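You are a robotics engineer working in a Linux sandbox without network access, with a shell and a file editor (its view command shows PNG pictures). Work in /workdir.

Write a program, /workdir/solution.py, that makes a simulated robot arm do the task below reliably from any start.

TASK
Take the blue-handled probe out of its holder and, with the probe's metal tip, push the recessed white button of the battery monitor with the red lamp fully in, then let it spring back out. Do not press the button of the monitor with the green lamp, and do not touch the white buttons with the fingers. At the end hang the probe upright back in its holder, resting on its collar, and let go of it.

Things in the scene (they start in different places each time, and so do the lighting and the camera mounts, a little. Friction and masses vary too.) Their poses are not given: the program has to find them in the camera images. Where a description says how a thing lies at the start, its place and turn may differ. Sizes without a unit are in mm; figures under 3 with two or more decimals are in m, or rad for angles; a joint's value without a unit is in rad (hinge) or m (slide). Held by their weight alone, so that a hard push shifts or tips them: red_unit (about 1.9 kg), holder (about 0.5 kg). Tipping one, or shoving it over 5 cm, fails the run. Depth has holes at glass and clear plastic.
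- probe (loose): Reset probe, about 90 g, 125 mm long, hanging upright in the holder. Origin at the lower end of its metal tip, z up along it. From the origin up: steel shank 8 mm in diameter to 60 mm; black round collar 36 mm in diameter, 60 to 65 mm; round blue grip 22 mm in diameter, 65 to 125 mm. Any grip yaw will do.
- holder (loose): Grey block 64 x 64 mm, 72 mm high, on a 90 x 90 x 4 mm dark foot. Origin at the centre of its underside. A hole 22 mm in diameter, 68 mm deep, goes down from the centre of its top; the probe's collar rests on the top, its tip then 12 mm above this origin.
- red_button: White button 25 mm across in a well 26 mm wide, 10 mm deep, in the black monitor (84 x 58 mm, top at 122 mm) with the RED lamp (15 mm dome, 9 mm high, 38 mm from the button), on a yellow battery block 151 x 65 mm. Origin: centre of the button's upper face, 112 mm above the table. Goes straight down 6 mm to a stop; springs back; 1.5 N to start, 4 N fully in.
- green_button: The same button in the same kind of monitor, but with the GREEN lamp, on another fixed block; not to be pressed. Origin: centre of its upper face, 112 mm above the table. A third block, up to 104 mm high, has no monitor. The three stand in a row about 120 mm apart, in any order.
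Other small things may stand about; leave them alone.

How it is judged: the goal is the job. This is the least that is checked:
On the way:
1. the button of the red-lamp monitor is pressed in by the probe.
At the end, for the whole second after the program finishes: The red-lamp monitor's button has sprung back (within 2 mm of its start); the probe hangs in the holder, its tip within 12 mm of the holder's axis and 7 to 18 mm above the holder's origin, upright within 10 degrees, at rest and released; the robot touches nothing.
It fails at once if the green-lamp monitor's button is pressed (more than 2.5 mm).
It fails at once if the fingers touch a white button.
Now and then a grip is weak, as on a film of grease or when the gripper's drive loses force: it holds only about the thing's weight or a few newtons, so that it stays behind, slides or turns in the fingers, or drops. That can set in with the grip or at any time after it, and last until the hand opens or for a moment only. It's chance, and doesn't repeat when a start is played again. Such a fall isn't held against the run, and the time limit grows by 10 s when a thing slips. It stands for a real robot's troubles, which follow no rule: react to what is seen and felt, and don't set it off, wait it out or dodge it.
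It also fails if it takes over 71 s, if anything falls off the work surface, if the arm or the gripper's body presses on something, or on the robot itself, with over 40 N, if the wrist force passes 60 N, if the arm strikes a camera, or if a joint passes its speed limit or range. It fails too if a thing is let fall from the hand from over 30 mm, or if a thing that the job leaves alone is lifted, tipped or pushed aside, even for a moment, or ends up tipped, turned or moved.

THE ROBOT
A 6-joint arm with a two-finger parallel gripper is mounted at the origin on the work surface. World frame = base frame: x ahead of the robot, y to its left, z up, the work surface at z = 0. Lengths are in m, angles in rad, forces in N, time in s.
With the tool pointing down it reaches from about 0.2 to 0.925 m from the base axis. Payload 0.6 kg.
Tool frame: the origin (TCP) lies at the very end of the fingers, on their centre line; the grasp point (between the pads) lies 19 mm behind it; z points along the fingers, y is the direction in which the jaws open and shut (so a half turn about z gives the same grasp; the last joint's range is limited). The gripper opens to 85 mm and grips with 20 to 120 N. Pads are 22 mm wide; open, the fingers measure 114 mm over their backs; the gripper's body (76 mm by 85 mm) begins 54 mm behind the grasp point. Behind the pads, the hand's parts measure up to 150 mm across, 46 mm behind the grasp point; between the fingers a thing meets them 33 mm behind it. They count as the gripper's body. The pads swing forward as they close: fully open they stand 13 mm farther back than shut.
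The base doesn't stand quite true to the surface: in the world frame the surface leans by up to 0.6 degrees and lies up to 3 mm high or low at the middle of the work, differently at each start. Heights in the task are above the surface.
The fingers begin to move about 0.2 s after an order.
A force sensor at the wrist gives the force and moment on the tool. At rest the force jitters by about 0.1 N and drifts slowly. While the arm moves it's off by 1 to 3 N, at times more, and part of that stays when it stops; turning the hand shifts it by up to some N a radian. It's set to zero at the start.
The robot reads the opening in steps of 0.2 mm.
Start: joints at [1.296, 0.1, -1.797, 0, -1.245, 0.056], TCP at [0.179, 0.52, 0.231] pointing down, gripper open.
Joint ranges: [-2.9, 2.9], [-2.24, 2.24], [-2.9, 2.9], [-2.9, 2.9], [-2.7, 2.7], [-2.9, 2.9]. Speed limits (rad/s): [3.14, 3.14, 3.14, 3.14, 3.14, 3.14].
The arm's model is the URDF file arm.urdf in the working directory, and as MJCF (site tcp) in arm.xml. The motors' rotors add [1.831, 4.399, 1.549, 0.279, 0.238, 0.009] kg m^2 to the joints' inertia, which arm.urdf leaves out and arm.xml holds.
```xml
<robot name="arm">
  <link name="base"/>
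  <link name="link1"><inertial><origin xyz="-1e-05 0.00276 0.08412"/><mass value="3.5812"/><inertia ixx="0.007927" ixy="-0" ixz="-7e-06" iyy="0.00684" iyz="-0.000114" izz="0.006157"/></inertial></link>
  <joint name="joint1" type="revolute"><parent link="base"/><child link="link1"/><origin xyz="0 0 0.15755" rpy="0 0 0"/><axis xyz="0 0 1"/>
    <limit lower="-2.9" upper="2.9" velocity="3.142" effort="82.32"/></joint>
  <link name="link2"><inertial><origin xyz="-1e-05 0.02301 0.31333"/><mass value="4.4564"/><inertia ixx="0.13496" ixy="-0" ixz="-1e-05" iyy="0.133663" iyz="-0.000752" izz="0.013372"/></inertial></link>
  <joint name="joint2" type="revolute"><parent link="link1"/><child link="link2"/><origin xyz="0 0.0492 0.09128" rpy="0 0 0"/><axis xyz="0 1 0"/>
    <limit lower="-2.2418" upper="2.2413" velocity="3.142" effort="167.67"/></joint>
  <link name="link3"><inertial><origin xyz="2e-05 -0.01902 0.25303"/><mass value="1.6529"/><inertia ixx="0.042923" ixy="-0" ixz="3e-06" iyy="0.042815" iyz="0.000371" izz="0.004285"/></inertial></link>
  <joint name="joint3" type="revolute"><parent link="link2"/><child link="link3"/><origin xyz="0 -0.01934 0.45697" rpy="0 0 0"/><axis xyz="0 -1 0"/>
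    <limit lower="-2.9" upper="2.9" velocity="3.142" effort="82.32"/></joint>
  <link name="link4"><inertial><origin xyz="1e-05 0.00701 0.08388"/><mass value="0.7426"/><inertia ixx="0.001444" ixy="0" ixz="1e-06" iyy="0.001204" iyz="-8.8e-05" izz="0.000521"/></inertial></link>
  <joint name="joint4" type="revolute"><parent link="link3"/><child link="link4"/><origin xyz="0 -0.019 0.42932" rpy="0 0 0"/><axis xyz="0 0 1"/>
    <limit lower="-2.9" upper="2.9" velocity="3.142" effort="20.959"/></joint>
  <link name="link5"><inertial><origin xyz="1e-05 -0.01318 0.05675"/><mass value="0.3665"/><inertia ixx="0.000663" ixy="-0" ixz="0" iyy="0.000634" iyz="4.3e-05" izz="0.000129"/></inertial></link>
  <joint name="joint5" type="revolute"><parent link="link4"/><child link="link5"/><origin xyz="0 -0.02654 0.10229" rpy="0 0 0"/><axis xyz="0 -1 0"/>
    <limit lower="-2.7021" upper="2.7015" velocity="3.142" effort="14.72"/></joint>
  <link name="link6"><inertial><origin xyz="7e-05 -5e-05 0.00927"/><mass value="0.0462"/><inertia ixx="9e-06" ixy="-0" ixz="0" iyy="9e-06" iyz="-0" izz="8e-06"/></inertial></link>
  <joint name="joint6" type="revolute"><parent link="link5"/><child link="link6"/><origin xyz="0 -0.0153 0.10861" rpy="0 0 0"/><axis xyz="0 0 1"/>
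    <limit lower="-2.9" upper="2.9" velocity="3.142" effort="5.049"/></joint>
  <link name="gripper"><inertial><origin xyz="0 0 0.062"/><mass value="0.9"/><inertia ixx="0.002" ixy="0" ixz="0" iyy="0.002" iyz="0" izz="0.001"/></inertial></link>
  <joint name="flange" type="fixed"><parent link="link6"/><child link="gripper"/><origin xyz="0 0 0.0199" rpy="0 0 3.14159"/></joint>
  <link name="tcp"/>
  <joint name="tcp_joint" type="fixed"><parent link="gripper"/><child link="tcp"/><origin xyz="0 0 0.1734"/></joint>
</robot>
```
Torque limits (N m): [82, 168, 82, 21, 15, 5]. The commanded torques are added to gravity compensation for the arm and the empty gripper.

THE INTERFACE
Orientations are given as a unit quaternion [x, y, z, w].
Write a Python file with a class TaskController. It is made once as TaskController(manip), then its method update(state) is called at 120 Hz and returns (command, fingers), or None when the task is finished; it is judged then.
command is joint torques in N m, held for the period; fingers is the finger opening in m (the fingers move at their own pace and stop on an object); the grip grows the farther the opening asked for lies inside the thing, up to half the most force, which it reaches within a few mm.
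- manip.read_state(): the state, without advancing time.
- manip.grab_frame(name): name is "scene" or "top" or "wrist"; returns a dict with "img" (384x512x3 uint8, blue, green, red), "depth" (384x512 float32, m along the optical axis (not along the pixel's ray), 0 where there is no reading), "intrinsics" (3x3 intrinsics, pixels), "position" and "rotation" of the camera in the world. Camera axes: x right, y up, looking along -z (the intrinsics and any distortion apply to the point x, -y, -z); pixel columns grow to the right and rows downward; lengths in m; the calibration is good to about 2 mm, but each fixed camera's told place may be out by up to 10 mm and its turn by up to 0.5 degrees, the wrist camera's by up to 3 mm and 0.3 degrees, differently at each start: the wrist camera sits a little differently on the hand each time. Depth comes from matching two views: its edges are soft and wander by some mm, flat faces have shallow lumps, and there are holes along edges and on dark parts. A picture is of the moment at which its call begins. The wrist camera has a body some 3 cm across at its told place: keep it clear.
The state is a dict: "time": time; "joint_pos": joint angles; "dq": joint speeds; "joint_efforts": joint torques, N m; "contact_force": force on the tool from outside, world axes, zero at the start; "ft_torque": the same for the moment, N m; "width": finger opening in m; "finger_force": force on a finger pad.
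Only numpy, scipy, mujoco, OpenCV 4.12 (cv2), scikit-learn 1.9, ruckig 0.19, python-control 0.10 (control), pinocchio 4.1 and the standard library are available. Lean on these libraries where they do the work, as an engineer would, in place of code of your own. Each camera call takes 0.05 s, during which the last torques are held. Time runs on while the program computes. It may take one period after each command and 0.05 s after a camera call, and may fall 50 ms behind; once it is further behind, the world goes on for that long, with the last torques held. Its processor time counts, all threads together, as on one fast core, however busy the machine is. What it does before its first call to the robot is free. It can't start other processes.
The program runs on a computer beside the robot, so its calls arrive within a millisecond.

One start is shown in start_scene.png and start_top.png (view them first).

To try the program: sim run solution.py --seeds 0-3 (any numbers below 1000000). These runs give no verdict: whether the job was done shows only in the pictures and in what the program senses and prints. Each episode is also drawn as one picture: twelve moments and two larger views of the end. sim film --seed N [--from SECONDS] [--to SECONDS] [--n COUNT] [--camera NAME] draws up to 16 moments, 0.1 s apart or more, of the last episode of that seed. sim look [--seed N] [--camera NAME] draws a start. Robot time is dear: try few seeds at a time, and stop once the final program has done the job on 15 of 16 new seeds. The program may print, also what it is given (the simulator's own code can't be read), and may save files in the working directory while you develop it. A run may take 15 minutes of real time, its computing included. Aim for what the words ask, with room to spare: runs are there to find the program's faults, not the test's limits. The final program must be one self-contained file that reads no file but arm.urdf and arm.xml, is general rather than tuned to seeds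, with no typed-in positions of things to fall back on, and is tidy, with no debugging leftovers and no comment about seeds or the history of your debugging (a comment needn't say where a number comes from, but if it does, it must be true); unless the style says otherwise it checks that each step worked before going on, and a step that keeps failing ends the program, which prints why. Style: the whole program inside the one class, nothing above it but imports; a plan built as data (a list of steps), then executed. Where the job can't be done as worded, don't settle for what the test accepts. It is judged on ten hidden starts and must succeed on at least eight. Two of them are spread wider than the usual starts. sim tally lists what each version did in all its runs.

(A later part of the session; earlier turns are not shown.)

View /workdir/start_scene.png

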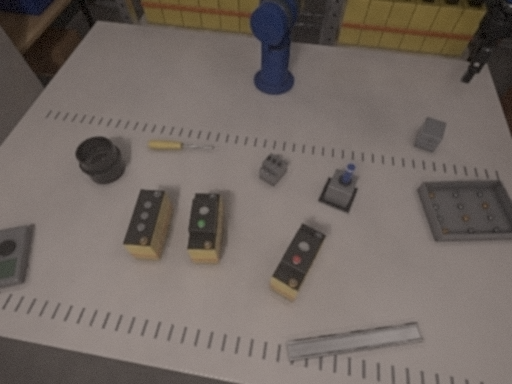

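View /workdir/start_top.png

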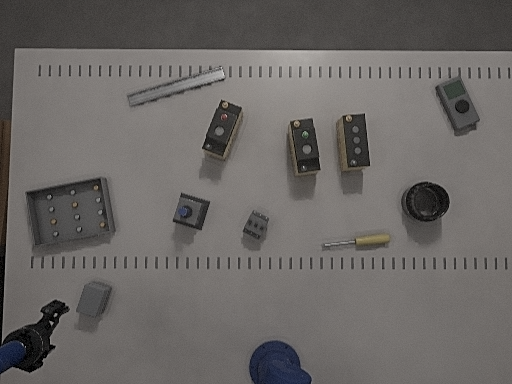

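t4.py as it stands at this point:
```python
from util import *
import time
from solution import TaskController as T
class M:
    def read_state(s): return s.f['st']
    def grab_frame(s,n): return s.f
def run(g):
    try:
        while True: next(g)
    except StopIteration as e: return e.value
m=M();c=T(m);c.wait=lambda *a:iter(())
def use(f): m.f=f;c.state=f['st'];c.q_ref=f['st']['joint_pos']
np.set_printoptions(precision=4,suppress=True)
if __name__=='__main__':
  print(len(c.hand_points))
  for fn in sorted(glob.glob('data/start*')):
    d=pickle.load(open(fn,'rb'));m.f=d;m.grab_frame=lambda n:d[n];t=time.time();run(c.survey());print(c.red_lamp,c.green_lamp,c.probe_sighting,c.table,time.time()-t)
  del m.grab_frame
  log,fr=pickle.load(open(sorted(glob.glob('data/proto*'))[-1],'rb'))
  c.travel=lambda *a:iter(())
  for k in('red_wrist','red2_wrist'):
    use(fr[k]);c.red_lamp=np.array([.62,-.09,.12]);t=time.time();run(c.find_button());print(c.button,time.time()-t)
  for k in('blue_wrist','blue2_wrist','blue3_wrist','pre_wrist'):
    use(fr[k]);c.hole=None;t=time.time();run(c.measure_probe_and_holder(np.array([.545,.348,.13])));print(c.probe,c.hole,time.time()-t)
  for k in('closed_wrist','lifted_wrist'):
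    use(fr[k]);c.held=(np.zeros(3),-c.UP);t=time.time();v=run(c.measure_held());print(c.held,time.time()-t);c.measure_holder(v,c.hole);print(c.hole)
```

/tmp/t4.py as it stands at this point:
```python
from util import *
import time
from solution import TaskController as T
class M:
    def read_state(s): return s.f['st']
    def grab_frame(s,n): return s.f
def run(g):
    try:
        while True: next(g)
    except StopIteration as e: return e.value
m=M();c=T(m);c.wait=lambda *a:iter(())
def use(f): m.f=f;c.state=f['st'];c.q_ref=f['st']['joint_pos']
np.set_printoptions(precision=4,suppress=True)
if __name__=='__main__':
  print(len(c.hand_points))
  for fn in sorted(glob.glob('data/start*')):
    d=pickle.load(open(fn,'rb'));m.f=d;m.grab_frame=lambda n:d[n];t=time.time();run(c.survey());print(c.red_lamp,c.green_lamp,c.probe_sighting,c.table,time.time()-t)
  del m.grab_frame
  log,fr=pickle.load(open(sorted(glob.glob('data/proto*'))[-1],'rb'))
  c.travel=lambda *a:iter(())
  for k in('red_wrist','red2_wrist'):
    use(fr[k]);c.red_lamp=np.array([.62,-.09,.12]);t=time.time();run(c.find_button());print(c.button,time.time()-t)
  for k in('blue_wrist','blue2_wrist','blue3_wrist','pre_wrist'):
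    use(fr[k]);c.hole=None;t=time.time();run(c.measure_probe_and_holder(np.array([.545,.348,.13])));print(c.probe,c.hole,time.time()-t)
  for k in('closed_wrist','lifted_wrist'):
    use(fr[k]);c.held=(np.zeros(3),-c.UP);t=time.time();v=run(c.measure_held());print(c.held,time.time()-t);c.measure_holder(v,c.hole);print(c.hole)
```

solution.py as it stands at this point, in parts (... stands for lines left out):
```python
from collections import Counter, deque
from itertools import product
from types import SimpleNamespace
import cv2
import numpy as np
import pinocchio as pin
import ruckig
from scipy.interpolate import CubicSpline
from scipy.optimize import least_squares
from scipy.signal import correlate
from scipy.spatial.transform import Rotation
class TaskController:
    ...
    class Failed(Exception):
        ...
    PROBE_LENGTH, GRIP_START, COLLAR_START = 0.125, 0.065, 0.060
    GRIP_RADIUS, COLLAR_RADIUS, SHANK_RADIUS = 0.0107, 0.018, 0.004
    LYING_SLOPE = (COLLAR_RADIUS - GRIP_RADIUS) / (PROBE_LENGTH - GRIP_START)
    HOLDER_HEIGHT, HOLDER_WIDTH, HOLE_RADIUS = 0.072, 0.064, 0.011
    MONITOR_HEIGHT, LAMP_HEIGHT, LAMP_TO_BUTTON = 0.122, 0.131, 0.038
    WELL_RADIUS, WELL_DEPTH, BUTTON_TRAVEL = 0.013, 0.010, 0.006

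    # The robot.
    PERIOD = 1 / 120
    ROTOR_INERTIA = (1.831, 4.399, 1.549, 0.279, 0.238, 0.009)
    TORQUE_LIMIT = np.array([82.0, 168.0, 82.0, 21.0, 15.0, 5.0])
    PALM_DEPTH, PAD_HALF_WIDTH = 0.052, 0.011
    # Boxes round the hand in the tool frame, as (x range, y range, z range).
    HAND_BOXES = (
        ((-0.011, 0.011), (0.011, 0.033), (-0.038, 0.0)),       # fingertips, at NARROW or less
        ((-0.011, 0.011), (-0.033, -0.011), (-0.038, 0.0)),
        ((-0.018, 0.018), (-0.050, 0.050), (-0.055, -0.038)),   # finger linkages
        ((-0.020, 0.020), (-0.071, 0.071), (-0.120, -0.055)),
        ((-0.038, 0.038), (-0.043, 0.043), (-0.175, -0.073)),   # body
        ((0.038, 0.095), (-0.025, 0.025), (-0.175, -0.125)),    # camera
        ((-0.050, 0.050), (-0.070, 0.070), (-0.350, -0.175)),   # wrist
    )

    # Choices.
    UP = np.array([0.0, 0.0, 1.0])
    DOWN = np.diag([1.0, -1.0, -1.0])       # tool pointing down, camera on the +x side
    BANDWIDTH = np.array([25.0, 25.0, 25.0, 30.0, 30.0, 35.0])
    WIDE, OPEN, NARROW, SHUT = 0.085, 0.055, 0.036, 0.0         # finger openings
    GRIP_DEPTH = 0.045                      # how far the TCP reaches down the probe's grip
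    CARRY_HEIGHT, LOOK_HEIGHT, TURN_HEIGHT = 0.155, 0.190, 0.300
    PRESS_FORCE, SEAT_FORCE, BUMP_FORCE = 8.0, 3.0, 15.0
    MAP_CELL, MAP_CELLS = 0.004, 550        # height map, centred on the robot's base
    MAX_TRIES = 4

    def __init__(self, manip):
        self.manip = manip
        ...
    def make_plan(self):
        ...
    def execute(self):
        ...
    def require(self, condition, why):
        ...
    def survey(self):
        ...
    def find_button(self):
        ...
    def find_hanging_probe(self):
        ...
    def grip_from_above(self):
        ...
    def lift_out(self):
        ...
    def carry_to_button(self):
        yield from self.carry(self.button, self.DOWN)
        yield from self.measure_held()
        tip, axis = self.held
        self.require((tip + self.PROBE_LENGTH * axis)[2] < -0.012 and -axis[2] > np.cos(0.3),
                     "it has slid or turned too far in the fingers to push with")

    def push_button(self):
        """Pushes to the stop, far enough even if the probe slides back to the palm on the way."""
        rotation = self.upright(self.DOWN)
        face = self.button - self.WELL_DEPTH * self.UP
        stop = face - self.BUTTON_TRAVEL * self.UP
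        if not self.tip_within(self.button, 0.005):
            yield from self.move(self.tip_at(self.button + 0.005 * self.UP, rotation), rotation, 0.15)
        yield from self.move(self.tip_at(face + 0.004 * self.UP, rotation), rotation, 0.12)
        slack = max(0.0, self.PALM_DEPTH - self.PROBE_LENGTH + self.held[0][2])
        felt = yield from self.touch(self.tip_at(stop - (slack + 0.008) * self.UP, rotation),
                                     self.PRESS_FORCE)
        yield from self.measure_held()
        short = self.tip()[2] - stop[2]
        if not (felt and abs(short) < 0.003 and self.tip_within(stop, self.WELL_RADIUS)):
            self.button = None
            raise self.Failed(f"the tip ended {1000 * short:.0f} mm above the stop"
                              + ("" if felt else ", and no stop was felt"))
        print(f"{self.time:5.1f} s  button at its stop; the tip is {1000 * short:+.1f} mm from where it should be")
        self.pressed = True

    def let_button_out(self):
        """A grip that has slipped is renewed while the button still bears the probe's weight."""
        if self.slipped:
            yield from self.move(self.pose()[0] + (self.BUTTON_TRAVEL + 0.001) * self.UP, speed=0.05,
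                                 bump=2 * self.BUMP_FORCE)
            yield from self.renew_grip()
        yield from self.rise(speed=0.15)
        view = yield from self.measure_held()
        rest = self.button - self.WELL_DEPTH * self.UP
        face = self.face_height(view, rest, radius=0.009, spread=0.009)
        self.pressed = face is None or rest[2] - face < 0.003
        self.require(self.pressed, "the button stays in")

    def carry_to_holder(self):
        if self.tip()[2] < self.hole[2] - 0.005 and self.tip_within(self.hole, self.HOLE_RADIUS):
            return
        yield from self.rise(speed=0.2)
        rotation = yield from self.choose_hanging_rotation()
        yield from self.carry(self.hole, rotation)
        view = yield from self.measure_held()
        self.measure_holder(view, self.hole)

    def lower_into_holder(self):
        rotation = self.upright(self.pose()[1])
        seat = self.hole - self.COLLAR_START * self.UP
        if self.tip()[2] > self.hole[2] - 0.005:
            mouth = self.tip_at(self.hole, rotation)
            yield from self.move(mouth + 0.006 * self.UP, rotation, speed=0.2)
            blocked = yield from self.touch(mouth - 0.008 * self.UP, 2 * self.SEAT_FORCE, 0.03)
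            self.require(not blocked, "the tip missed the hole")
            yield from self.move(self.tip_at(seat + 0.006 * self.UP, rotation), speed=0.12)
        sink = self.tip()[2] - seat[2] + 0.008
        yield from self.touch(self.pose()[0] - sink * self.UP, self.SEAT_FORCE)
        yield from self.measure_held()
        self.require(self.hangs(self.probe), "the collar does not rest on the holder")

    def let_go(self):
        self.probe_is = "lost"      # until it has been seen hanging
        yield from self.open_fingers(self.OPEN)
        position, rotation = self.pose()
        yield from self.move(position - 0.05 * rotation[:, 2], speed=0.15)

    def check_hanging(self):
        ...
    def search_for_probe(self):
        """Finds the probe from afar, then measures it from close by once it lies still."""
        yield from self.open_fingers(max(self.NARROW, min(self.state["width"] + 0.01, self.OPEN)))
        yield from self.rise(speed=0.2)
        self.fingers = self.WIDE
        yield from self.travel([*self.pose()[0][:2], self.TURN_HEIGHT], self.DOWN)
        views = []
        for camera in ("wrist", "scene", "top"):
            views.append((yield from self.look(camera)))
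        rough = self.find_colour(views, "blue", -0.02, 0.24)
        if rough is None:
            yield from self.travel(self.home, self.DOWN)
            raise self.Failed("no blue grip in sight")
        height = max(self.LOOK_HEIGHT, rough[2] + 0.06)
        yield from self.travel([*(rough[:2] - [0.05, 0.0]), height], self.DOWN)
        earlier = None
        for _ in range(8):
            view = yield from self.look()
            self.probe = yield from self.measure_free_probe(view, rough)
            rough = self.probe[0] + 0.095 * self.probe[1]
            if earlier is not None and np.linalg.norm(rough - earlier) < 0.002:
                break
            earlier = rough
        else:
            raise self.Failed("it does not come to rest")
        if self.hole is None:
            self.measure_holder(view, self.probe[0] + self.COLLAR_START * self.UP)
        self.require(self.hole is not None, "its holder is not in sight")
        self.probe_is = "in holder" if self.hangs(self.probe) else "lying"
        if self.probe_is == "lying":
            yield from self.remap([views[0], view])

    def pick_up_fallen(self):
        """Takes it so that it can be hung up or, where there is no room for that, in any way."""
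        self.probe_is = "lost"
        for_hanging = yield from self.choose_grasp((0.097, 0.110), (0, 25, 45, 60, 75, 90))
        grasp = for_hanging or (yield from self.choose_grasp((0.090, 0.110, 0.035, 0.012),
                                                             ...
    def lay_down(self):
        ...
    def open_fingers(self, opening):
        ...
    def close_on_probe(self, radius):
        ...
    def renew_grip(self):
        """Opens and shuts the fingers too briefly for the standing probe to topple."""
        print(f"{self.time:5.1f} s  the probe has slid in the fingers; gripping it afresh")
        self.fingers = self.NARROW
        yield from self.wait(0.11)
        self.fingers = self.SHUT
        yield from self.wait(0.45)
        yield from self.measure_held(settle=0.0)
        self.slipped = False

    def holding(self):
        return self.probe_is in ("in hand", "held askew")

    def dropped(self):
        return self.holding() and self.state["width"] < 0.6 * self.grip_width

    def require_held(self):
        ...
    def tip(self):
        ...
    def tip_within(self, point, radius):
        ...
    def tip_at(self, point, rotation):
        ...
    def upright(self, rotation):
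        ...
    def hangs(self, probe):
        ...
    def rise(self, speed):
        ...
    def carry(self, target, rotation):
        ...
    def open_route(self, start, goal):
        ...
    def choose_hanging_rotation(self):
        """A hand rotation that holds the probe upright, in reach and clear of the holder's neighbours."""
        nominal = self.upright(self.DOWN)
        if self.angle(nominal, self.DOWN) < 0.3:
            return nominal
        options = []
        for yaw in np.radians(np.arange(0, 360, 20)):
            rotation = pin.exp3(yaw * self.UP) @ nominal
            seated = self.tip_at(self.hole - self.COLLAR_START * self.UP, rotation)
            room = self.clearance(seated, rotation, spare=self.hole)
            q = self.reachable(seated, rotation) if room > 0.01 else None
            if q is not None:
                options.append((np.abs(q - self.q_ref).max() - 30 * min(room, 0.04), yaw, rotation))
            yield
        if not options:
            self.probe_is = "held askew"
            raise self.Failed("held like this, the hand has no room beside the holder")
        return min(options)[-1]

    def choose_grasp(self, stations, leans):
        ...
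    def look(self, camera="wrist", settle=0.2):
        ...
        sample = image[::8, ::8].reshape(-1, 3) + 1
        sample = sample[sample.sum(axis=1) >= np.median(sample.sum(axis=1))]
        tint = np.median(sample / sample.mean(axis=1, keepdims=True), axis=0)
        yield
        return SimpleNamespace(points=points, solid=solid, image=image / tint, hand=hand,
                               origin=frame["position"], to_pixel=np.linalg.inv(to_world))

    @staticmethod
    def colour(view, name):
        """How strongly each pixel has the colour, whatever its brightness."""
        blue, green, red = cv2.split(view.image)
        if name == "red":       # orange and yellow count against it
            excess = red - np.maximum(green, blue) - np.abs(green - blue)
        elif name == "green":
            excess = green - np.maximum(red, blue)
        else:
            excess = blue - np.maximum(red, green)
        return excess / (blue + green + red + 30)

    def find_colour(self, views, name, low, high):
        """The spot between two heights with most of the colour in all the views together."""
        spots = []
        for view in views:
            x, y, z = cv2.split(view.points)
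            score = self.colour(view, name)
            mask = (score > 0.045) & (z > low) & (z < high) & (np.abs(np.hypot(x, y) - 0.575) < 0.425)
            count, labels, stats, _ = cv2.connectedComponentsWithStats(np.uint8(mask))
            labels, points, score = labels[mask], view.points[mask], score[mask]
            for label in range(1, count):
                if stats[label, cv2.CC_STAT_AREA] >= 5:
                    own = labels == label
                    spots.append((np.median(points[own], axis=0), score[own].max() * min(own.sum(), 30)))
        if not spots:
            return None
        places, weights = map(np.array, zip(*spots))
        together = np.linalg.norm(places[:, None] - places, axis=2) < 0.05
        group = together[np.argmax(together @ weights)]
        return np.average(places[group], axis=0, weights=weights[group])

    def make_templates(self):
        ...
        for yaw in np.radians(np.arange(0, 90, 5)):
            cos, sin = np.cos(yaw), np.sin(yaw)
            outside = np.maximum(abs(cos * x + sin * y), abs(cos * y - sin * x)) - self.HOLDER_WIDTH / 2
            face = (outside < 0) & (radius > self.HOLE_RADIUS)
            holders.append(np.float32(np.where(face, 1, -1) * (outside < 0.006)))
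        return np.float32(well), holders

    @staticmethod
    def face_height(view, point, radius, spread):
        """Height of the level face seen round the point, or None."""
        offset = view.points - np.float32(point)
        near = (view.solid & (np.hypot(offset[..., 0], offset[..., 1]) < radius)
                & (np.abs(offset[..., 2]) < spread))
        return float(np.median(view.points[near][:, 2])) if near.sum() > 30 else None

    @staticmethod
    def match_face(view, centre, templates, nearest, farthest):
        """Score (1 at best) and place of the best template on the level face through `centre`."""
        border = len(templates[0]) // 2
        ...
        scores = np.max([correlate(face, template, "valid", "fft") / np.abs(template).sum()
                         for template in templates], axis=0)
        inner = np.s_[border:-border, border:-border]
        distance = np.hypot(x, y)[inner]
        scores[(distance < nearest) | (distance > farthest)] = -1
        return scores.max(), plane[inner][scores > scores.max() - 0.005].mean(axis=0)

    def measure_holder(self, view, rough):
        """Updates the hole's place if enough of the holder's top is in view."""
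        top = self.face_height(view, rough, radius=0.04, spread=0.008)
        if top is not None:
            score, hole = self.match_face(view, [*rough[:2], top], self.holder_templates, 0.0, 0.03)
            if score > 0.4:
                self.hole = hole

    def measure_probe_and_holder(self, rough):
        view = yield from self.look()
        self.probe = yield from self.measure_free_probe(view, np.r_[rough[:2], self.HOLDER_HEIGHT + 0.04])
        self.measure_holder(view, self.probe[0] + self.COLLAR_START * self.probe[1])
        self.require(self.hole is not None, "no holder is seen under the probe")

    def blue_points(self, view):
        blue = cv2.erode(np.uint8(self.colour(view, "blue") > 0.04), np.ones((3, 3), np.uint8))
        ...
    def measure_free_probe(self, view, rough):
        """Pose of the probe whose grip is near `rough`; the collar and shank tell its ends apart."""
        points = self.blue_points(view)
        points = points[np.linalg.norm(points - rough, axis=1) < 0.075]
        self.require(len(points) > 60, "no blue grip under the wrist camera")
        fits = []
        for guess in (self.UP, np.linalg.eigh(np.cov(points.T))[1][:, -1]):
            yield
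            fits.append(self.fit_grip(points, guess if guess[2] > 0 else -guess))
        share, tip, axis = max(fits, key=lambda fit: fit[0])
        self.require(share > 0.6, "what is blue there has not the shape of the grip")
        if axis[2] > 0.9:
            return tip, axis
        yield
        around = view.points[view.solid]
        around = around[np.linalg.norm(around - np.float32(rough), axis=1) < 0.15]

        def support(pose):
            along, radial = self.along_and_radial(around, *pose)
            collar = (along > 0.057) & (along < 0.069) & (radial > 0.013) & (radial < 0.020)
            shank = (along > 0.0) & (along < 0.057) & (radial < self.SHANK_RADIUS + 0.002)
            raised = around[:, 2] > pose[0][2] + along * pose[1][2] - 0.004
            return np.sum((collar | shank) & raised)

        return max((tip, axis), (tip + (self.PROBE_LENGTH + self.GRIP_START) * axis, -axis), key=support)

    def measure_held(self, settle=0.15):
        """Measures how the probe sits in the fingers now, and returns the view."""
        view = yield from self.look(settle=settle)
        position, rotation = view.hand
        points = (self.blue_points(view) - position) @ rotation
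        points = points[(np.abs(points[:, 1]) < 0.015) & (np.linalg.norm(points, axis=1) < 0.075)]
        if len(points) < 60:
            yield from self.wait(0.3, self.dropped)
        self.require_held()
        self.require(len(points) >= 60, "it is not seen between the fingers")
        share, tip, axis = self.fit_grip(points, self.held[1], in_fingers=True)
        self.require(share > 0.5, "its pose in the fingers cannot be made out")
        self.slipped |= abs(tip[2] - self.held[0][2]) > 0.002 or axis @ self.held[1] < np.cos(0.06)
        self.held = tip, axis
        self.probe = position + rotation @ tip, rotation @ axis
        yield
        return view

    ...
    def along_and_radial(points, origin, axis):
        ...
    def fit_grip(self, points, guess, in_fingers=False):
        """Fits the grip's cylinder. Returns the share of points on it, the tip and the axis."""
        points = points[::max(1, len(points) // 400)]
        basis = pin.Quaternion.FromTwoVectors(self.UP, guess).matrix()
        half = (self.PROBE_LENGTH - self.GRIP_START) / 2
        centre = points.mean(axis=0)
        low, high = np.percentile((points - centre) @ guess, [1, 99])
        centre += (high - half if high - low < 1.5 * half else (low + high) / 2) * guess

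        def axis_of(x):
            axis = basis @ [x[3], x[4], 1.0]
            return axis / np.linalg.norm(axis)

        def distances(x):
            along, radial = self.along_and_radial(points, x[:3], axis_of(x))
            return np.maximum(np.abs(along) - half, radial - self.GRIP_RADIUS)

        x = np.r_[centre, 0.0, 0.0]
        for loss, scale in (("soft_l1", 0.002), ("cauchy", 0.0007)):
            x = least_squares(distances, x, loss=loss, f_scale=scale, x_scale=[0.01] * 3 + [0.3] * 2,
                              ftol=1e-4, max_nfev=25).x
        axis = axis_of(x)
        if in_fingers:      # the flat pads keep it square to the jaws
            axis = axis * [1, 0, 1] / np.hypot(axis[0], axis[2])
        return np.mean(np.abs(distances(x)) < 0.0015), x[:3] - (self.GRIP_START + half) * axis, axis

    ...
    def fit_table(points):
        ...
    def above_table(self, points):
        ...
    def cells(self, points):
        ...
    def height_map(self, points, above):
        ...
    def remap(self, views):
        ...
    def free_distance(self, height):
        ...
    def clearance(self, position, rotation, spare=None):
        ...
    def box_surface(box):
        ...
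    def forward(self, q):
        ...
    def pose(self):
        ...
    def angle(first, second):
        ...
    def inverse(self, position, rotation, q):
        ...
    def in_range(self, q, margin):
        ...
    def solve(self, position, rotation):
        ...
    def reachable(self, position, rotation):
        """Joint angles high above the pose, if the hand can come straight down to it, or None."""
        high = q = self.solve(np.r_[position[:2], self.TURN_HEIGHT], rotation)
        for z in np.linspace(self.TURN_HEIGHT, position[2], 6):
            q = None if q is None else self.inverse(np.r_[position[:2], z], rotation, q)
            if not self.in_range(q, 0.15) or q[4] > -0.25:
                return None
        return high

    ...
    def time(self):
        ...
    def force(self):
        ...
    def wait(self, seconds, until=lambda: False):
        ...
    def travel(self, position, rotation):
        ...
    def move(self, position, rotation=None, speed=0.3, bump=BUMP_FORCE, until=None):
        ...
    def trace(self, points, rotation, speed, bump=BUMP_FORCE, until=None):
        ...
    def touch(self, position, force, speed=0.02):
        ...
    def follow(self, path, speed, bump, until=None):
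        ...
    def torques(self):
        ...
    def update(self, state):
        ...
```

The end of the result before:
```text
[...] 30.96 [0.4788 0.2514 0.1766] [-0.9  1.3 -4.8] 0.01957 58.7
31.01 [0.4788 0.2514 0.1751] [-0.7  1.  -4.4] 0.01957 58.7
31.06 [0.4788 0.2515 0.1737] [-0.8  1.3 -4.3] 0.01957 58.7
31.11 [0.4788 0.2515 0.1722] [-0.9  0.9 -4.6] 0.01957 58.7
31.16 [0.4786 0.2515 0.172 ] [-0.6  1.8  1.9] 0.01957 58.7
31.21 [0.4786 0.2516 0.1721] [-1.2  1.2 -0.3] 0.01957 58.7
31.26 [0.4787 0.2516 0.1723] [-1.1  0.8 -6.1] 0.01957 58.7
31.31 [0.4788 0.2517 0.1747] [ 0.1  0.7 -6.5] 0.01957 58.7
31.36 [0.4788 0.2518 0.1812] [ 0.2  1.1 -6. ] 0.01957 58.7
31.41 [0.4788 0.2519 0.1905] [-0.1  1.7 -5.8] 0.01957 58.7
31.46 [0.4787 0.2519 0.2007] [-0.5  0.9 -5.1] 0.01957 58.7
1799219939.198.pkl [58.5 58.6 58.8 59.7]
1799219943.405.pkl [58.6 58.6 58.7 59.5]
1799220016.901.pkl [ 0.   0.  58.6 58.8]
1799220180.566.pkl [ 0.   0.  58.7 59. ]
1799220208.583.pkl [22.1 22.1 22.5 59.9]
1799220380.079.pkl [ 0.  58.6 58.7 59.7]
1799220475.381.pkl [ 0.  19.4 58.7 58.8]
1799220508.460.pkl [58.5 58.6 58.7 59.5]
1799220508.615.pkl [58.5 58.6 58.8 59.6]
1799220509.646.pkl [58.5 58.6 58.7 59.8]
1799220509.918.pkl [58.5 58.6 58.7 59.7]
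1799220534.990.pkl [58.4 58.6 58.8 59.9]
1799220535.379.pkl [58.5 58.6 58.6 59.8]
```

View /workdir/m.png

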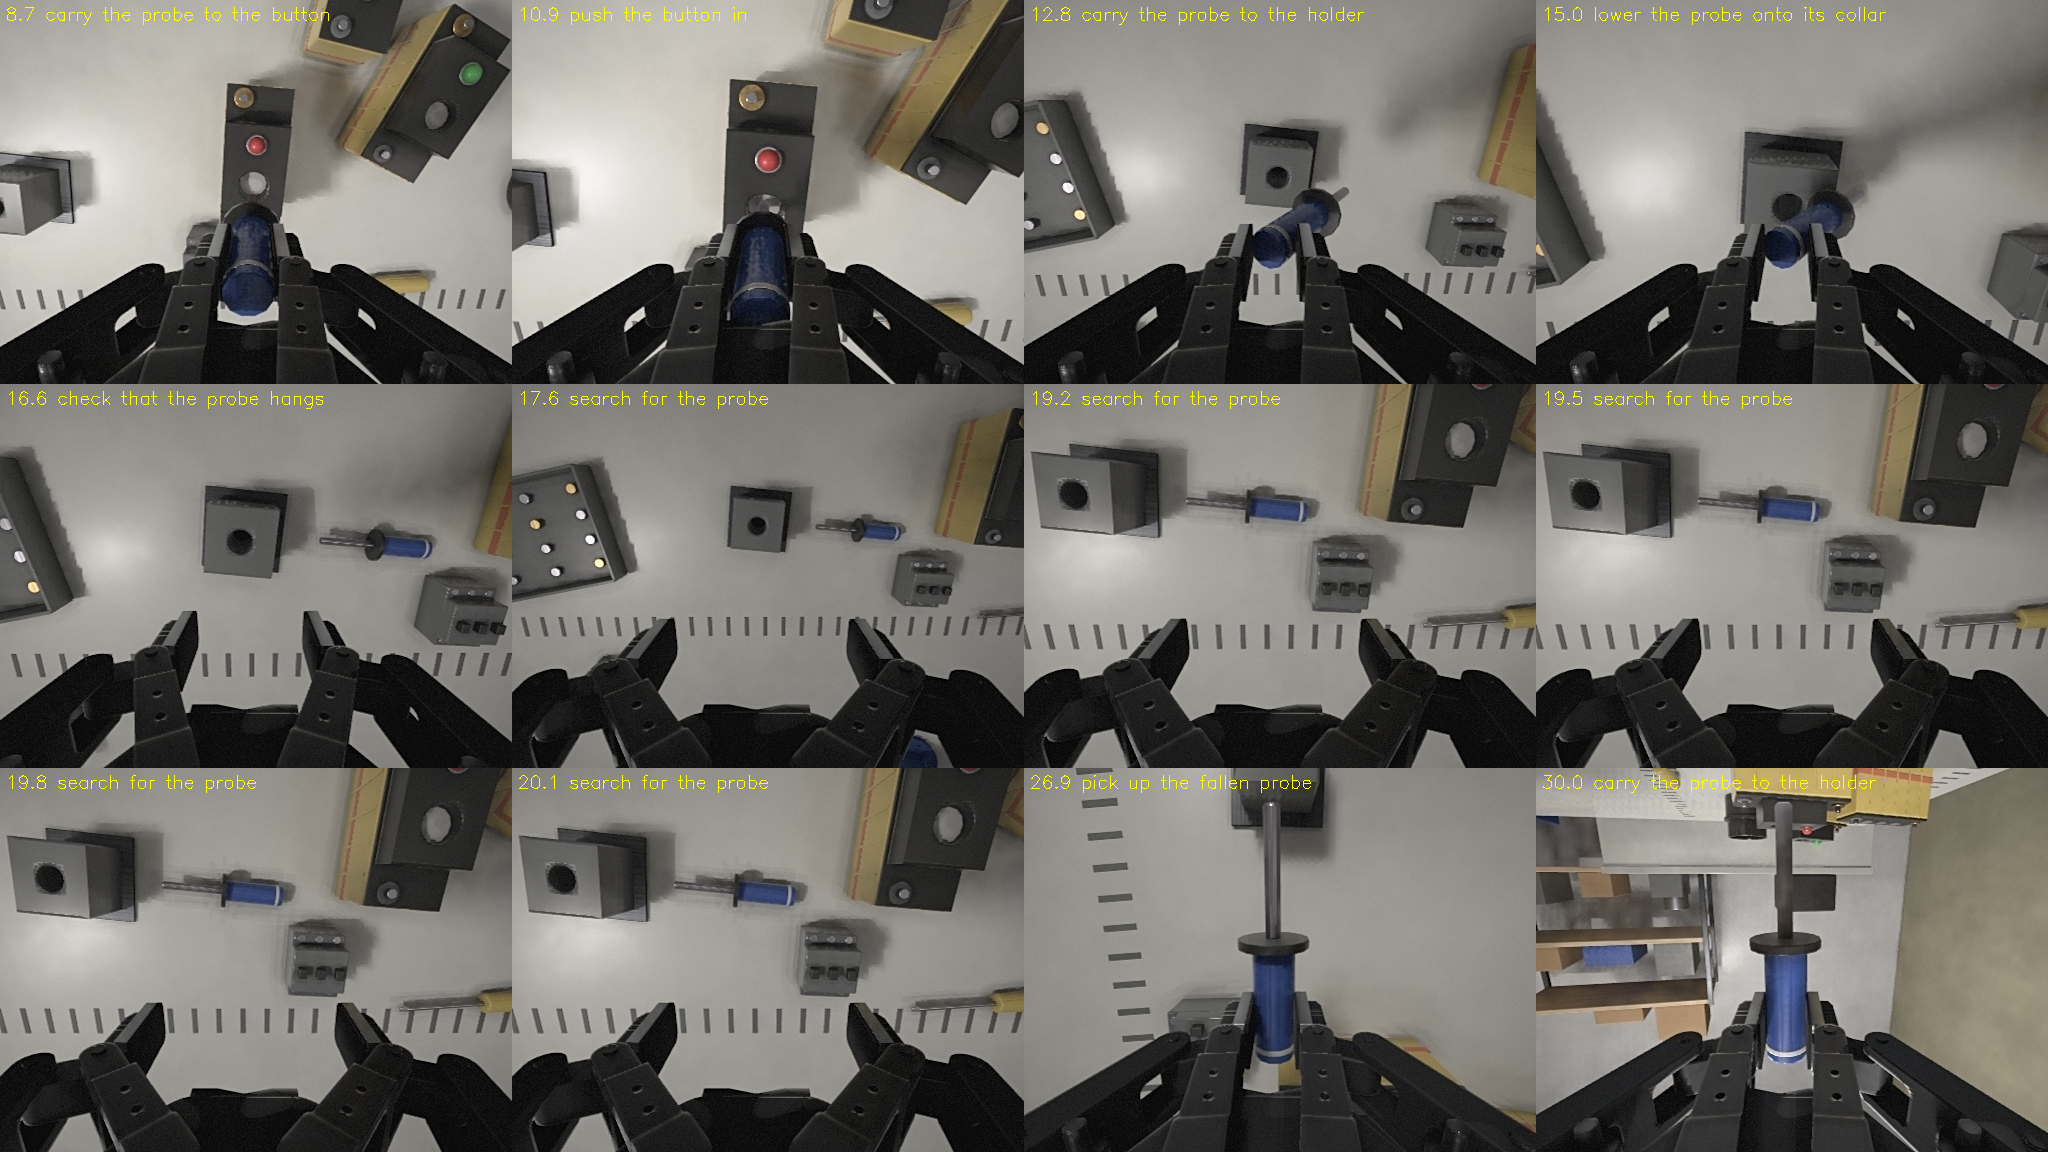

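```bash
cd /workdir; cat > t9.py <<'E'
from t4 import *
log,fr=pickle.load(open('data/run_1799220475.381.pkl','rb'))
for f in fr:
    if f['name']=='wrist' and 4<f['st']['time']<21:
        use(f);v=run(c.look());c.hole=None;c.measure_holder(v,np.array([.4787,.256,.0736]));print(round(f['st']['time'],1),c.hole)
import matplotlib; matplotlib.use('Agg'); import matplotlib.pyplot as plt
fig,ax=plt.subplots(2,2,figsize=(16,12))
for a,f in zip(ax,[f for f in fr if 26<f['st']['time']<31]):
    use(f);v=run(c.look());p,Rt=v.hand;P=(v.points[v.solid]-p)@Rt*1e3;P=P[(abs(P[:,1])<20)&(abs(P[:,2])<35)&(abs(P[:,0])<120)]
    a[0].scatter(P[:,0],P[:,2],s=2,c=P[:,1]);a[1].scatter(P[:,0],P[:,1],s=2,c=P[:,2]);[x.grid() for x in a]
plt.savefig('m.png',dpi=80)
E
python t9.py
```

View /workdir/m.png

```text
4.2 [0.4782 0.256  0.0738]
6.1 [0.4794 0.2561 0.0737]
7.3 [0.478  0.2553 0.0736]
8.7 None
10.9 None
12.8 [0.4787 0.2558 0.0736]
15.0 [0.4795 0.2676 0.0737]
16.6 [0.479  0.2667 0.0737]
17.6 [0.4787 0.267  0.0735]
19.2 [0.4787 0.265  0.0734]
19.5 [0.4782 0.265  0.0734]
19.8 [0.4787 0.265  0.0734]
20.1 [0.4787 0.265  0.0734]
```

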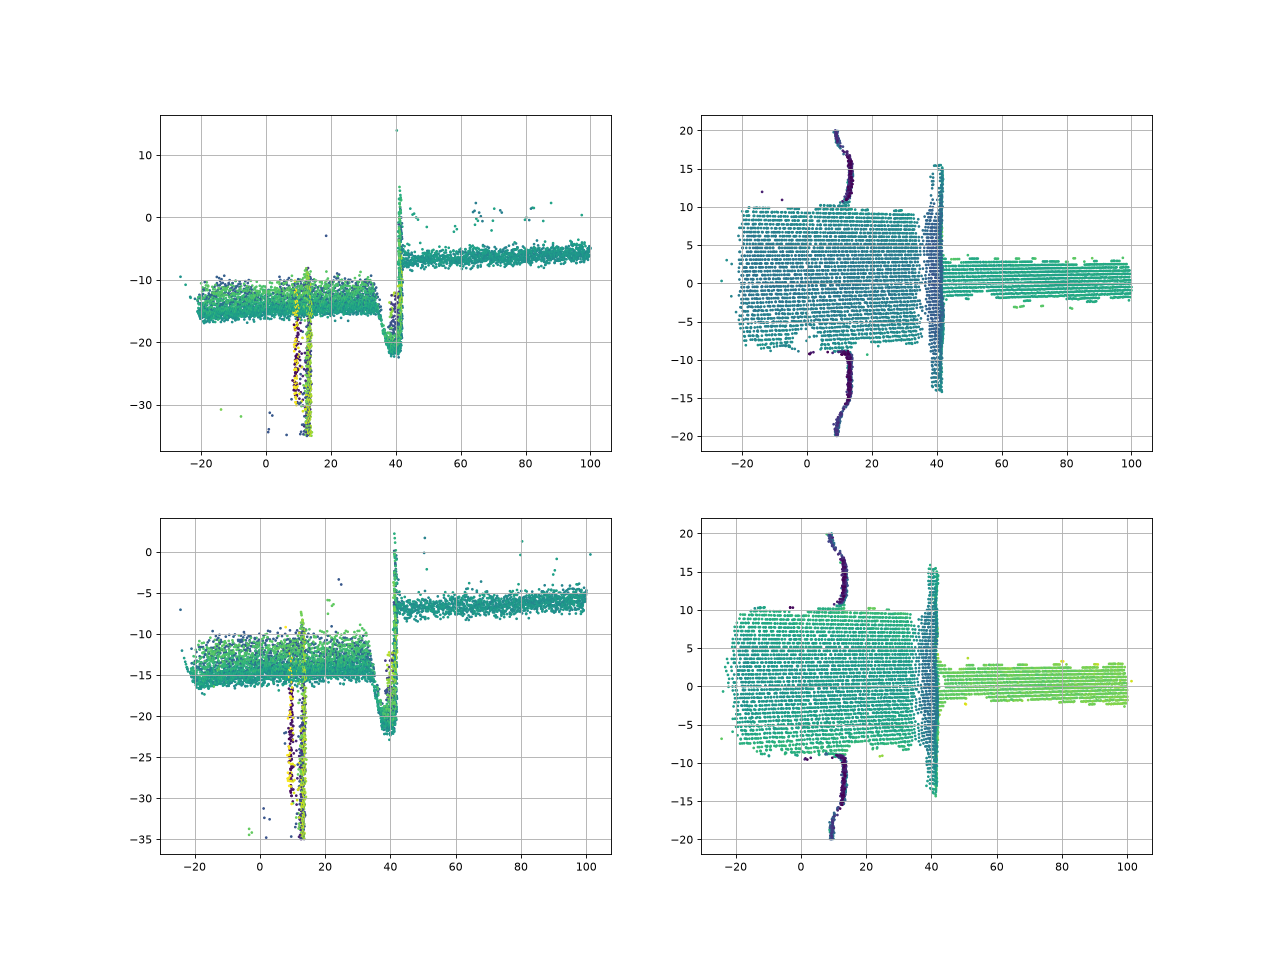

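```bash
cd /workdir; python - <<'E'
s=open('solution.py').read()
def rep(a,b):
    global s
    assert s.count(a)==1,(s.count(a),a)
    s=s.replace(a,b)
def between(a,b,new):
    global s
    i=s.index(a);j=s.index(b,i);s=s[:i]+new+s[j:]
between("    def push_button","    def let_go",'''    def push_button(self):
        """Pushes to the stop. If the probe slides in the fingers, grips it afresh and pushes farther."""
        face = self.button - self.WELL_DEPTH * self.UP
        stop = face - self.BUTTON_TRAVEL * self.UP
        rotation = self.upright(self.DOWN)
        if not self.tip_within(self.button, 0.005):
            yield from self.move(self.tip_at(self.button + 0.005 * self.UP, rotation), rotation, 0.15)
        yield from self.move(self.tip_at(face + 0.004 * self.UP, rotation), rotation, 0.12)
        for overrun in (0.004, 0.016):
            self.slipped = False
            goal = self.pose()[0] + (stop[2] - overrun - self.tip()[2]) * self.UP
            felt = yield from self.touch(goal, self.PRESS_FORCE)
            yield from self.measure_held()
            short = self.tip()[2] - stop[2]
            self.pressed = felt and abs(short) < 0.003 and self.tip_within(stop, self.WELL_RADIUS)
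            print(f"{self.time:5.1f} s  pushed: tip {1000 * short:+.1f} mm from the button's stop, "
                  f"{'hard contact' if felt else 'no hard contact'}")
            if self.slipped:
                ease = max(0.0, face[2] - self.tip()[2])
                yield from self.move(self.pose()[0] + ease * self.UP, speed=0.05, bump=2 * self.BUMP_FORCE)
                yield from self.renew_grip()
            if felt:
                break
        if not self.pressed:
            self.button = None
            raise self.Failed("the tip did not reach the button's stop")

    def let_button_out(self):
        yield from self.rise(speed=0.15)
        view = yield from self.measure_held()
        rest = self.button - self.WELL_DEPTH * self.UP
        face = self.face_height(view, rest, radius=0.009, spread=0.009)
        self.pressed = face is None or rest[2] - face < 0.003
        self.require(self.pressed, "the button stays in")

    def carry_to_holder(self):
        if not self.tip_within(self.hole, self.HOLE_RADIUS):
            yield from self.rise(speed=0.2)
            rotation = yield from self.choose_hanging_rotation()
            yield from self.carry(self.hole, rotation)
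        view = yield from self.measure_held()
        self.measure_holder(view, self.hole)

    def lower_into_holder(self):
        if self.tip()[2] > self.hole[2] - 0.005:
            yield from self.enter_hole()
        sink = self.tip()[2] - (self.hole[2] - self.COLLAR_START)
        bottom = self.pose()[0] - sink * self.UP
        if sink > 0.01:
            yield from self.move(bottom + 0.006 * self.UP, speed=0.12)
        yield from self.touch(bottom - 0.007 * self.UP, self.SEAT_FORCE)
        yield from self.measure_held()
        self.require(self.hangs(self.probe), "the collar does not rest on the holder")

''')
rep('''    def holding(self)''','''    def enter_hole(self):
        """Feels for the hole where it was seen, then to each side of that."""
        rotation = self.upright(self.pose()[1])
        for x, y in ((0, 0), (0.007, 0), (-0.007, 0), (0, 0.007), (0, -0.007)):
            mouth = self.tip_at(self.hole + [x, y, 0.0], rotation)
            yield from self.move(mouth + 0.006 * self.UP, rotation, speed=0.2)
            if not (yield from self.touch(mouth - 0.008 * self.UP, 2 * self.SEAT_FORCE, speed=0.03)):
                self.hole = self.hole + [x, y, 0.0]
                return
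            yield from self.move(mouth + 0.006 * self.UP, bump=2 * self.BUMP_FORCE)
        yield from self.rise(speed=0.2)
        raise self.Failed("the tip does not find the hole")

    def holding(self)''')
rep('''        yield from self.measure_held(settle=0.0)
        self.slipped = False
''','''        yield from self.measure_held(settle=0.0)
''')
rep("    PALM_DEPTH, PAD_HALF_WIDTH = 0.052, 0.011","    PAD_HALF_WIDTH = 0.011")
rep('''        if self.hole is None:
            self.measure_holder(view, self.probe[0] + self.COLLAR_START * self.UP)
        self.require(self.hole is not None, "its holder is not in sight")
        self.probe_is = "in holder" if self.hangs(self.probe) else "lying"
        if self.probe_is == "lying":
            yield from self.remap([views[0], view])
''','''        yield from self.remap([views[0], view])
        holder = self.hole if self.hole is not None else np.r_[self.probe_sighting[:2], self.HOLDER_HEIGHT]
        if not (self.measure_holder(view, holder) or self.measure_holder(views[0], holder)):
            yield from self.travel([*(holder[:2] - [0.05, 0.0]), self.LOOK_HEIGHT], self.DOWN)
            self.require(self.measure_holder((yield from self.look()), holder), "its holder is not in sight")
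        self.probe_is = "in holder" if self.hangs(self.probe) else "lying"
''')
between("    def measure_holder","    def measure_probe_and",'''    def measure_holder(self, view, rough):
        """Updates the hole's place, and returns True, if enough of the holder's top is in view."""
        top = self.face_height(view, rough, radius=0.04, spread=0.008)
        if top is None:
            return False
        score, hole = self.match_face(view, [*rough[:2], top], self.holder_templates, 0.0, 0.03)
        if score > 0.45:
            self.hole = hole
        return score > 0.45

''')
rep('''        self.measure_holder(view, self.probe[0] + self.COLLAR_START * self.probe[1])
''','''        yield
        self.measure_holder(view, self.probe[0] + self.COLLAR_START * self.probe[1])
''')
rep('''        points = points[(np.abs(points[:, 1]) < 0.015) & (np.linalg.norm(points, axis=1) < 0.075)]''','''        points = points[(np.abs(points[:, 1]) < 0.035) & (np.linalg.norm(points, axis=1) < 0.075)]''')
rep('''        share, tip, axis = self.fit_grip(points, self.held[1], in_fingers=True)
''','''        share, tip, axis = self.fit_grip(points, self.held[1], in_fingers=True)
        if share < 0.75:        # it may have turned a long way
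            guess = self.long_axis(points, self.held[1])
            share, tip, axis = max((share, tip, axis), self.fit_grip(points, guess, in_fingers=True),
                                   key=lambda fit: fit[0])
''')
rep('''        for guess in (self.UP, np.linalg.eigh(np.cov(points.T))[1][:, -1]):
            yield
            fits.append(self.fit_grip(points, guess if guess[2] > 0 else -guess))
''','''        for guess in (self.UP, self.long_axis(points, self.UP)):
            yield
            fits.append(self.fit_grip(points, guess))
''')
rep('''    @staticmethod
    def along_and_radial''','''    @staticmethod
    def long_axis(points, towards):
        axis = np.linalg.eigh(np.cov(points.T))[1][:, -1]
        return axis if axis @ towards > 0 else -axis

    @staticmethod
    def along_and_radial''')
rep("        if in_fingers:      # the flat pads keep it square to the jaws","        if in_fingers and abs(axis[1]) < 0.07:      # lying flat on the pads, it is square to the jaws")
between("            x, y, z = cv2.split(view.points)","        if not spots",'''            score = self.colour(view, name)
            _, labels, stats, _ = cv2.connectedComponentsWithStats(np.uint8(score > 0.045))
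            for label in np.flatnonzero(stats[:, cv2.CC_STAT_AREA] >= 5)[1:]:
                left, top, width, height, _ = stats[label]
                box = np.s_[top:top + height, left:left + width]
                own = labels[box] == label
                points, scores = view.points[box][own], score[box][own]
                x, y, z = points.T
                fits = (z > low) & (z < high) & (np.hypot(x, y) > 0.15) & (np.hypot(x, y) < 1.0)
                on_the_arm = np.mean(z > high + 0.05) > 0.1
                if fits.sum() >= 5 and not on_the_arm:
                    spots.append((np.median(points[fits], axis=0), scores[fits].max() * min(fits.sum(), 30)))
''')
rep('''            room = self.clearance(seated, rotation, spare=self.hole)
''','''            room = min(self.clearance(seated - back * rotation[:, 2], rotation, spare=self.hole)
                       for back in (0.0, self.RETREAT))
''')
rep("position - 0.05 * rotation[:, 2]","position - self.RETREAT * rotation[:, 2]")
rep("    CARRY_HEIGHT, L","    RETREAT = 0.050                         # how far the open hand backs off the probe\n    CARRY_HEIGHT, L")
rep('''        high = q = self.solve(''','''        wrist = position - 0.3 * rotation[:, 2]
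        if np.hypot(*wrist[:2]) < 0.22:     # too near the robot's own column
            return None
        high = q = self.solve(''')
rep("if not self.in_range(q, 0.15) or q[4] > -0.25:","if not (self.in_range(q, 0.15) and -2.0 < q[4] < -0.25):")
open('solution.py','w').write(s)
E
cat > t10.py <<'E'
from t4 import *
for fn in sorted(glob.glob('data/run*')):
    log,fr=pickle.load(open(fn,'rb'));vs=[]
    for f in fr[:2]: use(f);vs.append(run(c.look()))
    t=time.time();print([c.find_colour(vs,n,.1,.16) for n in('red','green','blue')],round(time.time()-t,3))
    for f in fr:
        if f['step'].startswith('search') and f['name']!='wrist':
            use(f);print('   ',f['name'],c.find_colour([run(c.look())],'blue',-.02,.24))
log,fr=pickle.load(open('data/run_1799220475.381.pkl','rb'))
c.held=(np.zeros(3),-c.UP)
for f in fr:
    if 6<f['st']['time']<15.5: use(f);run(c.measure_held());print(c.held)
E
python t10.py; python mkdev.py inj2.py; sim run dev.py --seeds 5
cat > inj3.py <<'E'
_Dev=TaskController
class TaskController(_Dev):
    loose=0
    def update(s,st):
        r=super().update(st)
        if r is None: return r
        if s.loose==0 and s.step.startswith('lift'): s.loose=st['time']
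        if s.loose>0 and st['time']<s.loose+0.22: return r[0],0.023
        return r
E
python mkdev.py inj3.py; sim run dev.py --seeds 6
```

```text
[array([0.7217, 0.1461, 0.1372], dtype=float32), array([ 0.6486, -0.084 ,  0.1371], dtype=float32), array([0.4464, 0.2329, 0.127 ], dtype=float32)] 0.018
[array([ 0.6196, -0.0898,  0.1191], dtype=float32), array([0.6387, 0.0668, 0.1198], dtype=float32), array([0.5517, 0.3389, 0.1184], dtype=float32)] 0.013
[array([ 0.6343, -0.1165,  0.1205], dtype=float32), array([ 0.5139, -0.2109,  0.118 ], dtype=float32), array([0.5519, 0.2292, 0.1215])] 0.012
    scene [ 0.5799 -0.0471  0.0136]
    top None
    scene [ 0.5796 -0.0467  0.013 ]
    top None
    scene [ 0.5791 -0.0469  0.0133]
    top None
    scene [ 0.579  -0.0469  0.0135]
    top None
[array([ 0.6393, -0.272 ,  0.1261], dtype=float32), array([ 0.6459, -0.1178,  0.1283]), array([0.6279, 0.3048, 0.1225], dtype=float32)] 0.013
    scene [0.5106 0.0239 0.0337]
    top None
    scene [0.5121 0.0233 0.0359]
    top None
    scene [0.5099 0.0237 0.0329]
    top None
    scene [0.5114 0.0238 0.0348]
    top None
[array([ 0.652 , -0.1464,  0.1214], dtype=float32), array([0.6152, 0.0352, 0.1239], dtype=float32), array([0.5341, 0.2296, 0.1199], dtype=float32)] 0.012
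[array([ 0.6393, -0.272 ,  0.1261], dtype=float32), array([ 0.6459, -0.1178,  0.1283]), array([0.6279, 0.3048, 0.1225], dtype=float32)] 0.012
    scene [0.5158 0.0247 0.0356]
    top None
    scene [0.4747 0.2386 0.0292]
    top None
[array([ 0.5514, -0.0396,  0.1204], dtype=float32), array([ 0.6127, -0.2152,  0.121 ], dtype=float32), array([0.4784, 0.2555, 0.1189], dtype=float32)] 0.011
    scene [0.468  0.0906 0.0214]
    top [0.4593 0.0955 0.0168]
[array([ 0.6063, -0.0286,  0.1217], dtype=float32), array([ 0.6393, -0.1324,  0.1219]), array([0.5306, 0.1336, 0.118 ], dtype=float32)] 0.011
[array([0.5936, 0.0925, 0.1266], dtype=float32), array([ 0.6051, -0.0522,  0.1279]), array([0.4439, 0.204 , 0.1224], dtype=float32)] 0.012
[array([ 0.5228, -0.1123,  0.1251], dtype=float32), array([0.6432, 0.0622, 0.1258], dtype=float32), array([0.4399, 0.1314, 0.1184], dtype=float32)] 0.012
[array([ 0.6056, -0.0477,  0.1261], dtype=float32), array([0.6202, 0.0783, 0.1232]), array([0.4951, 0.1875, 0.1203], dtype=float32)] 0.011
[array([ 0.7073, -0.0135,  0.1313], dtype=float32), array([0.6782, 0.0948, 0.1295]), array([0.4438, 0.3219, 0.1231], dtype=float32)] 0.012
[array([ 0.5214, -0.2391,  0.1145]), array([0.6293, 0.0709, 0.1186]), array([0.4649, 0.1501, 0.117 ], dtype=float32)] 0.012
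(array([-0.    ,  0.0006,  0.0801]), array([-0.0039,  0.    , -1.    ]))
(array([-0.0001,  0.0008,  0.0801]), array([-0.0046, -0.    , -1.    ]))
(array([-0.0005,  0.0007,  0.0802]), array([ 0.0006, -0.    , -1.    ]))
(array([-0.0006,  0.0011,  0.0642]), array([ 0.0013,  0.    , -1.    ]))
(array([-0.0001,  0.0601,  0.0988]), array([ 0.0002, -0.508 , -0.8614]))
(array([-0.0026,  0.0626,  0.0972]), array([ 0.0215, -0.5278, -0.8491]))
seed 5: ran (20.21 s, 0.21 s of it while the program computed)
  peaks (forces smoothed over 0.04 s; joint_speed as a share of its limit): {'wrist_N': 10.52, 'joint_speed': 0.33}
  printed:
      [ 0.13] survey the table: F=[-0.  -0.1 -0. ] held=None tip=None hole=None btn=None
         match 0.9
      [ 2.99] find the red monitor's button: F=[ 1.9 -0.8 -0. ] held=None tip=None hole=None btn=[518.1, -34.8, 121.4]
         match 0.56
      [ 4.33] find the probe in its holder: F=[ 1.6 -0.8 -0.1] held=None tip=[480.2, 258.1, 13.9] hole=[477.9, 255.6, 73.8] btn=[518.1, -34.8, 121.4]
      [ 6.19] grip the probe: F=[ 2.  -0.8  4.1] held=[[-0.0, 0.7, 80.1], [-4.4, -0.0, -1000.0]] tip=[478.8, 256.5, 13.9] hole=[477.9, 255.6, 73.8] btn=[518.1, -34.8, 121.4]
      [ 7.38] lift the probe out: F=[ 1.7 -0.9 -0.8] held=[[-0.4, 0.8, 80.1], [-2.1, -0.0, -1000.0]] tip=[478.2, 256.2, 154.9] hole=[477.9, 255.6, 73.8] btn=[518.1, -34.8, 121.4]
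      [ 8.76] carry the probe to the button: F=[ 2.1 -0.5 -0.7] held=[[-0.5, 0.7, 80.2], [0.5, -0.0, -1000.0]] tip=[517.7, -34.9, 154.9] hole=[477.9, 255.6, 73.8] btn=[518.1, -34.8, 121.4]
     10.4 s  pushed: tip +6.0 mm from the button's stop, no hard contact
     10.5 s  the probe has slid in the fingers; gripping it afresh
     11.8 s  pushed: tip -0.3 mm from the button's stop, hard contact
      [11.83] push the button in: F=[ 0.2  0.  10.5] held=[[-0.7, 0.8, 70.2], [2.9, -0.0, -1000.0]] tip=[518.3, -34.9, 105.0] hole=[477.9, 255.6, 73.8] btn=[518.1, -34.8, 121.4]
      [12.61] let the button spring back: F=[ 1.6 -0.7 -0.8] held=[[-0.1, 0.9, 70.2], [-4.3, -0.0, -1000.0]] tip=[518.5, -34.9, 154.0] hole=[477.9, 255.6, 73.8] btn=[518.1, -34.8, 121.4]
         match 0.72
      [13.97] carry the probe to the holder: F=[ 1.9 -0.8 -0.6] held=[[-0.2, 0.7, 70.3], [-3.3, -0.0, -1000.0]] tip=[477.7, 255.9, 155.0] hole=[478.4, 255.6, 73.5] btn=[518.1, -34.8, 121.4]
      [16.56] lower the probe onto its collar: F=[ 1.1 -1.   4.5] held=[[-0.0, 0.9, 70.2], [-5.1, -0.0, -1000.0]] tip=[478.8, 255.4, 13.9] hole=[478.4, 255.6, 73.5] btn=[518.1, -34.8, 121.4]
      [17.53] let go of the probe: F=[ 1.8 -0.8 -0.3] held=[[-0.0, 0.9, 70.2], [-5.1, -0.0, -1000.0]] tip=[478.8, 255.4, 13.9] hole=[478.4, 255.6, 73.5] btn=[518.1, -34.8, 121.4]
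         match 0.56
      [18.70] check that the probe hangs: F=[ 1.7 -0.5 -0.1] held=[[-0.0, 0.9, 70.2], [-5.1, -0.0, -1000.0]] tip=[478.5, 253.7, 13.8] hole=[477.7, 255.8, 73.8] btn=[518.1, -34.8, 121.4]
     18.7 s  done: the button was pressed and the probe hangs in its holder
    data/run_1799220885.594.pkl
seed 5 drawn, picture: /workdir/pics/film_21_5.png
1 run
seed 6: ran (25.89 s, 0.33 s of it while the program computed)
  peaks (forces smoothed over 0.04 s; joint_speed as a share of its limit): {'wrist_N': 7.94, 'joint_speed': 0.26}
  printed:
      [ 0.28] survey the table: F=[-0.  0. -0.] held=None tip=None hole=None btn=None
         match 0.92
      [ 3.35] find the red monitor's button: F=[ 1.3 -2.1  0.1] held=None tip=None hole=None btn=[692.7, 2.0, 125.9]
         match 0.56
      [ 4.95] find the probe in its holder: F=[ 1.  -2.3  0. ] held=None tip=[539.6, 399.4, 17.8] hole=[538.8, 399.2, 77.5] btn=[692.7, 2.0, 125.9]
      [ 6.79] grip the probe: F=[ 1.9 -2.4  4.1] held=[[0.5, 0.5, 79.5], [2.6, 0.0, -1000.0]] tip=[540.8, 398.1, 18.4] hole=[538.8, 399.2, 77.5] btn=[692.7, 2.0, 125.9]
      7.4 s  could not lift the probe out: the probe has slipped out of the fingers
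         match 0.61
      [10.62] search for the probe: F=[ 1.1 -1.9  0.3] held=[[0.5, 0.5, 79.5], [2.6, 0.0, -1000.0]] tip=[539.7, 397.1, 17.7] hole=[538.3, 400.2, 77.5] btn=[692.7, 2.0, 125.9]
         match 0.58
      [11.29] find the probe in its holder: F=[ 1.1 -2.4  0.1] held=[[0.5, 0.5, 79.5], [2.6, 0.0, -1000.0]] tip=[541.0, 398.8, 17.8] hole=[538.8, 400.0, 77.5] btn=[692.7, 2.0, 125.9]
      [13.15] grip the probe: F=[ 1.9 -2.4  4.2] held=[[-0.1, 0.7, 79.5], [2.1, 0.0, -1000.0]] tip=[540.4, 397.5, 18.4] hole=[538.8, 400.0, 77.5] btn=[692.7, 2.0, 125.9]
      [14.31] lift the probe out: F=[ 1.1 -2.  -0.9] held=[[-0.2, 0.6, 79.5], [3.1, 0.0, -1000.0]] tip=[540.1, 397.5, 154.9] hole=[538.8, 400.0, 77.5] btn=[692.7, 2.0, 125.9]
      [16.01] carry the probe to the button: F=[ 1.4 -1.7 -1.1] held=[[-0.2, 0.7, 79.4], [2.9, 0.0, -1000.0]] tip=[692.8, 1.8, 155.1] hole=[538.8, 400.0, 77.5] btn=[692.7, 2.0, 125.9]
     17.4 s  pushed: tip +0.6 mm from the button's stop, hard contact
      [17.40] push the button in: F=[-0.1 -2.   7.9] held=[[-1.2, 0.5, 79.4], [12.7, 0.0, -999.9]] tip=[692.0, 2.0, 110.4] hole=[538.8, 400.0, 77.5] btn=[692.7, 2.0, 125.9]
      [18.14] let the button spring back: F=[ 1.3 -2.1 -0.9] held=[[-0.2, 0.5, 79.5], [3.3, 0.0, -1000.0]] tip=[692.6, 2.1, 154.1] hole=[538.8, 400.0, 77.5] btn=[692.7, 2.0, 125.9]
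         match 0.66
      [19.86] carry the probe to the holder: F=[ 1.5 -2.2 -0.9] held=[[-0.3, 0.6, 79.4], [4.2, -0.0, -1000.0]] tip=[538.7, 399.9, 155.1] hole=[539.6, 399.4, 77.0] btn=[692.7, 2.0, 125.9]
      [22.38] lower the probe onto its collar: F=[ 0.2 -1.9  3.9] held=[[-0.9, 0.6, 79.5], [9.3, 0.0, -1000.0]] tip=[539.3, 399.4, 18.4] hole=[539.6, 399.4, 77.0] btn=[692.7, 2.0, 125.9]
      [23.35] let go of the probe: F=[ 1.1 -2.2  0. ] held=[[-0.9, 0.6, 79.5], [9.3, 0.0, -1000.0]] tip=[539.3, 399.4, 18.4] hole=[539.6, 399.4, 77.0] btn=[692.7, 2.0, 125.9]
         match 0.57
      [24.40] check that the probe hangs: F=[ 1.5 -2.2  0.2] held=[[-0.9, 0.6, 79.5], [9.3, 0.0, -1000.0]] tip=[540.5, 399.6, 17.7] hole=[539.5, 399.1, 77.6] btn=[692.7, 2.0, 125.9]
     24.4 s  done: the button was pressed and the probe hangs in its holder
    data/run_1799220919.587.pkl
seed 6 drawn, picture: /workdir/pics/film_22_6.png
1 run
```

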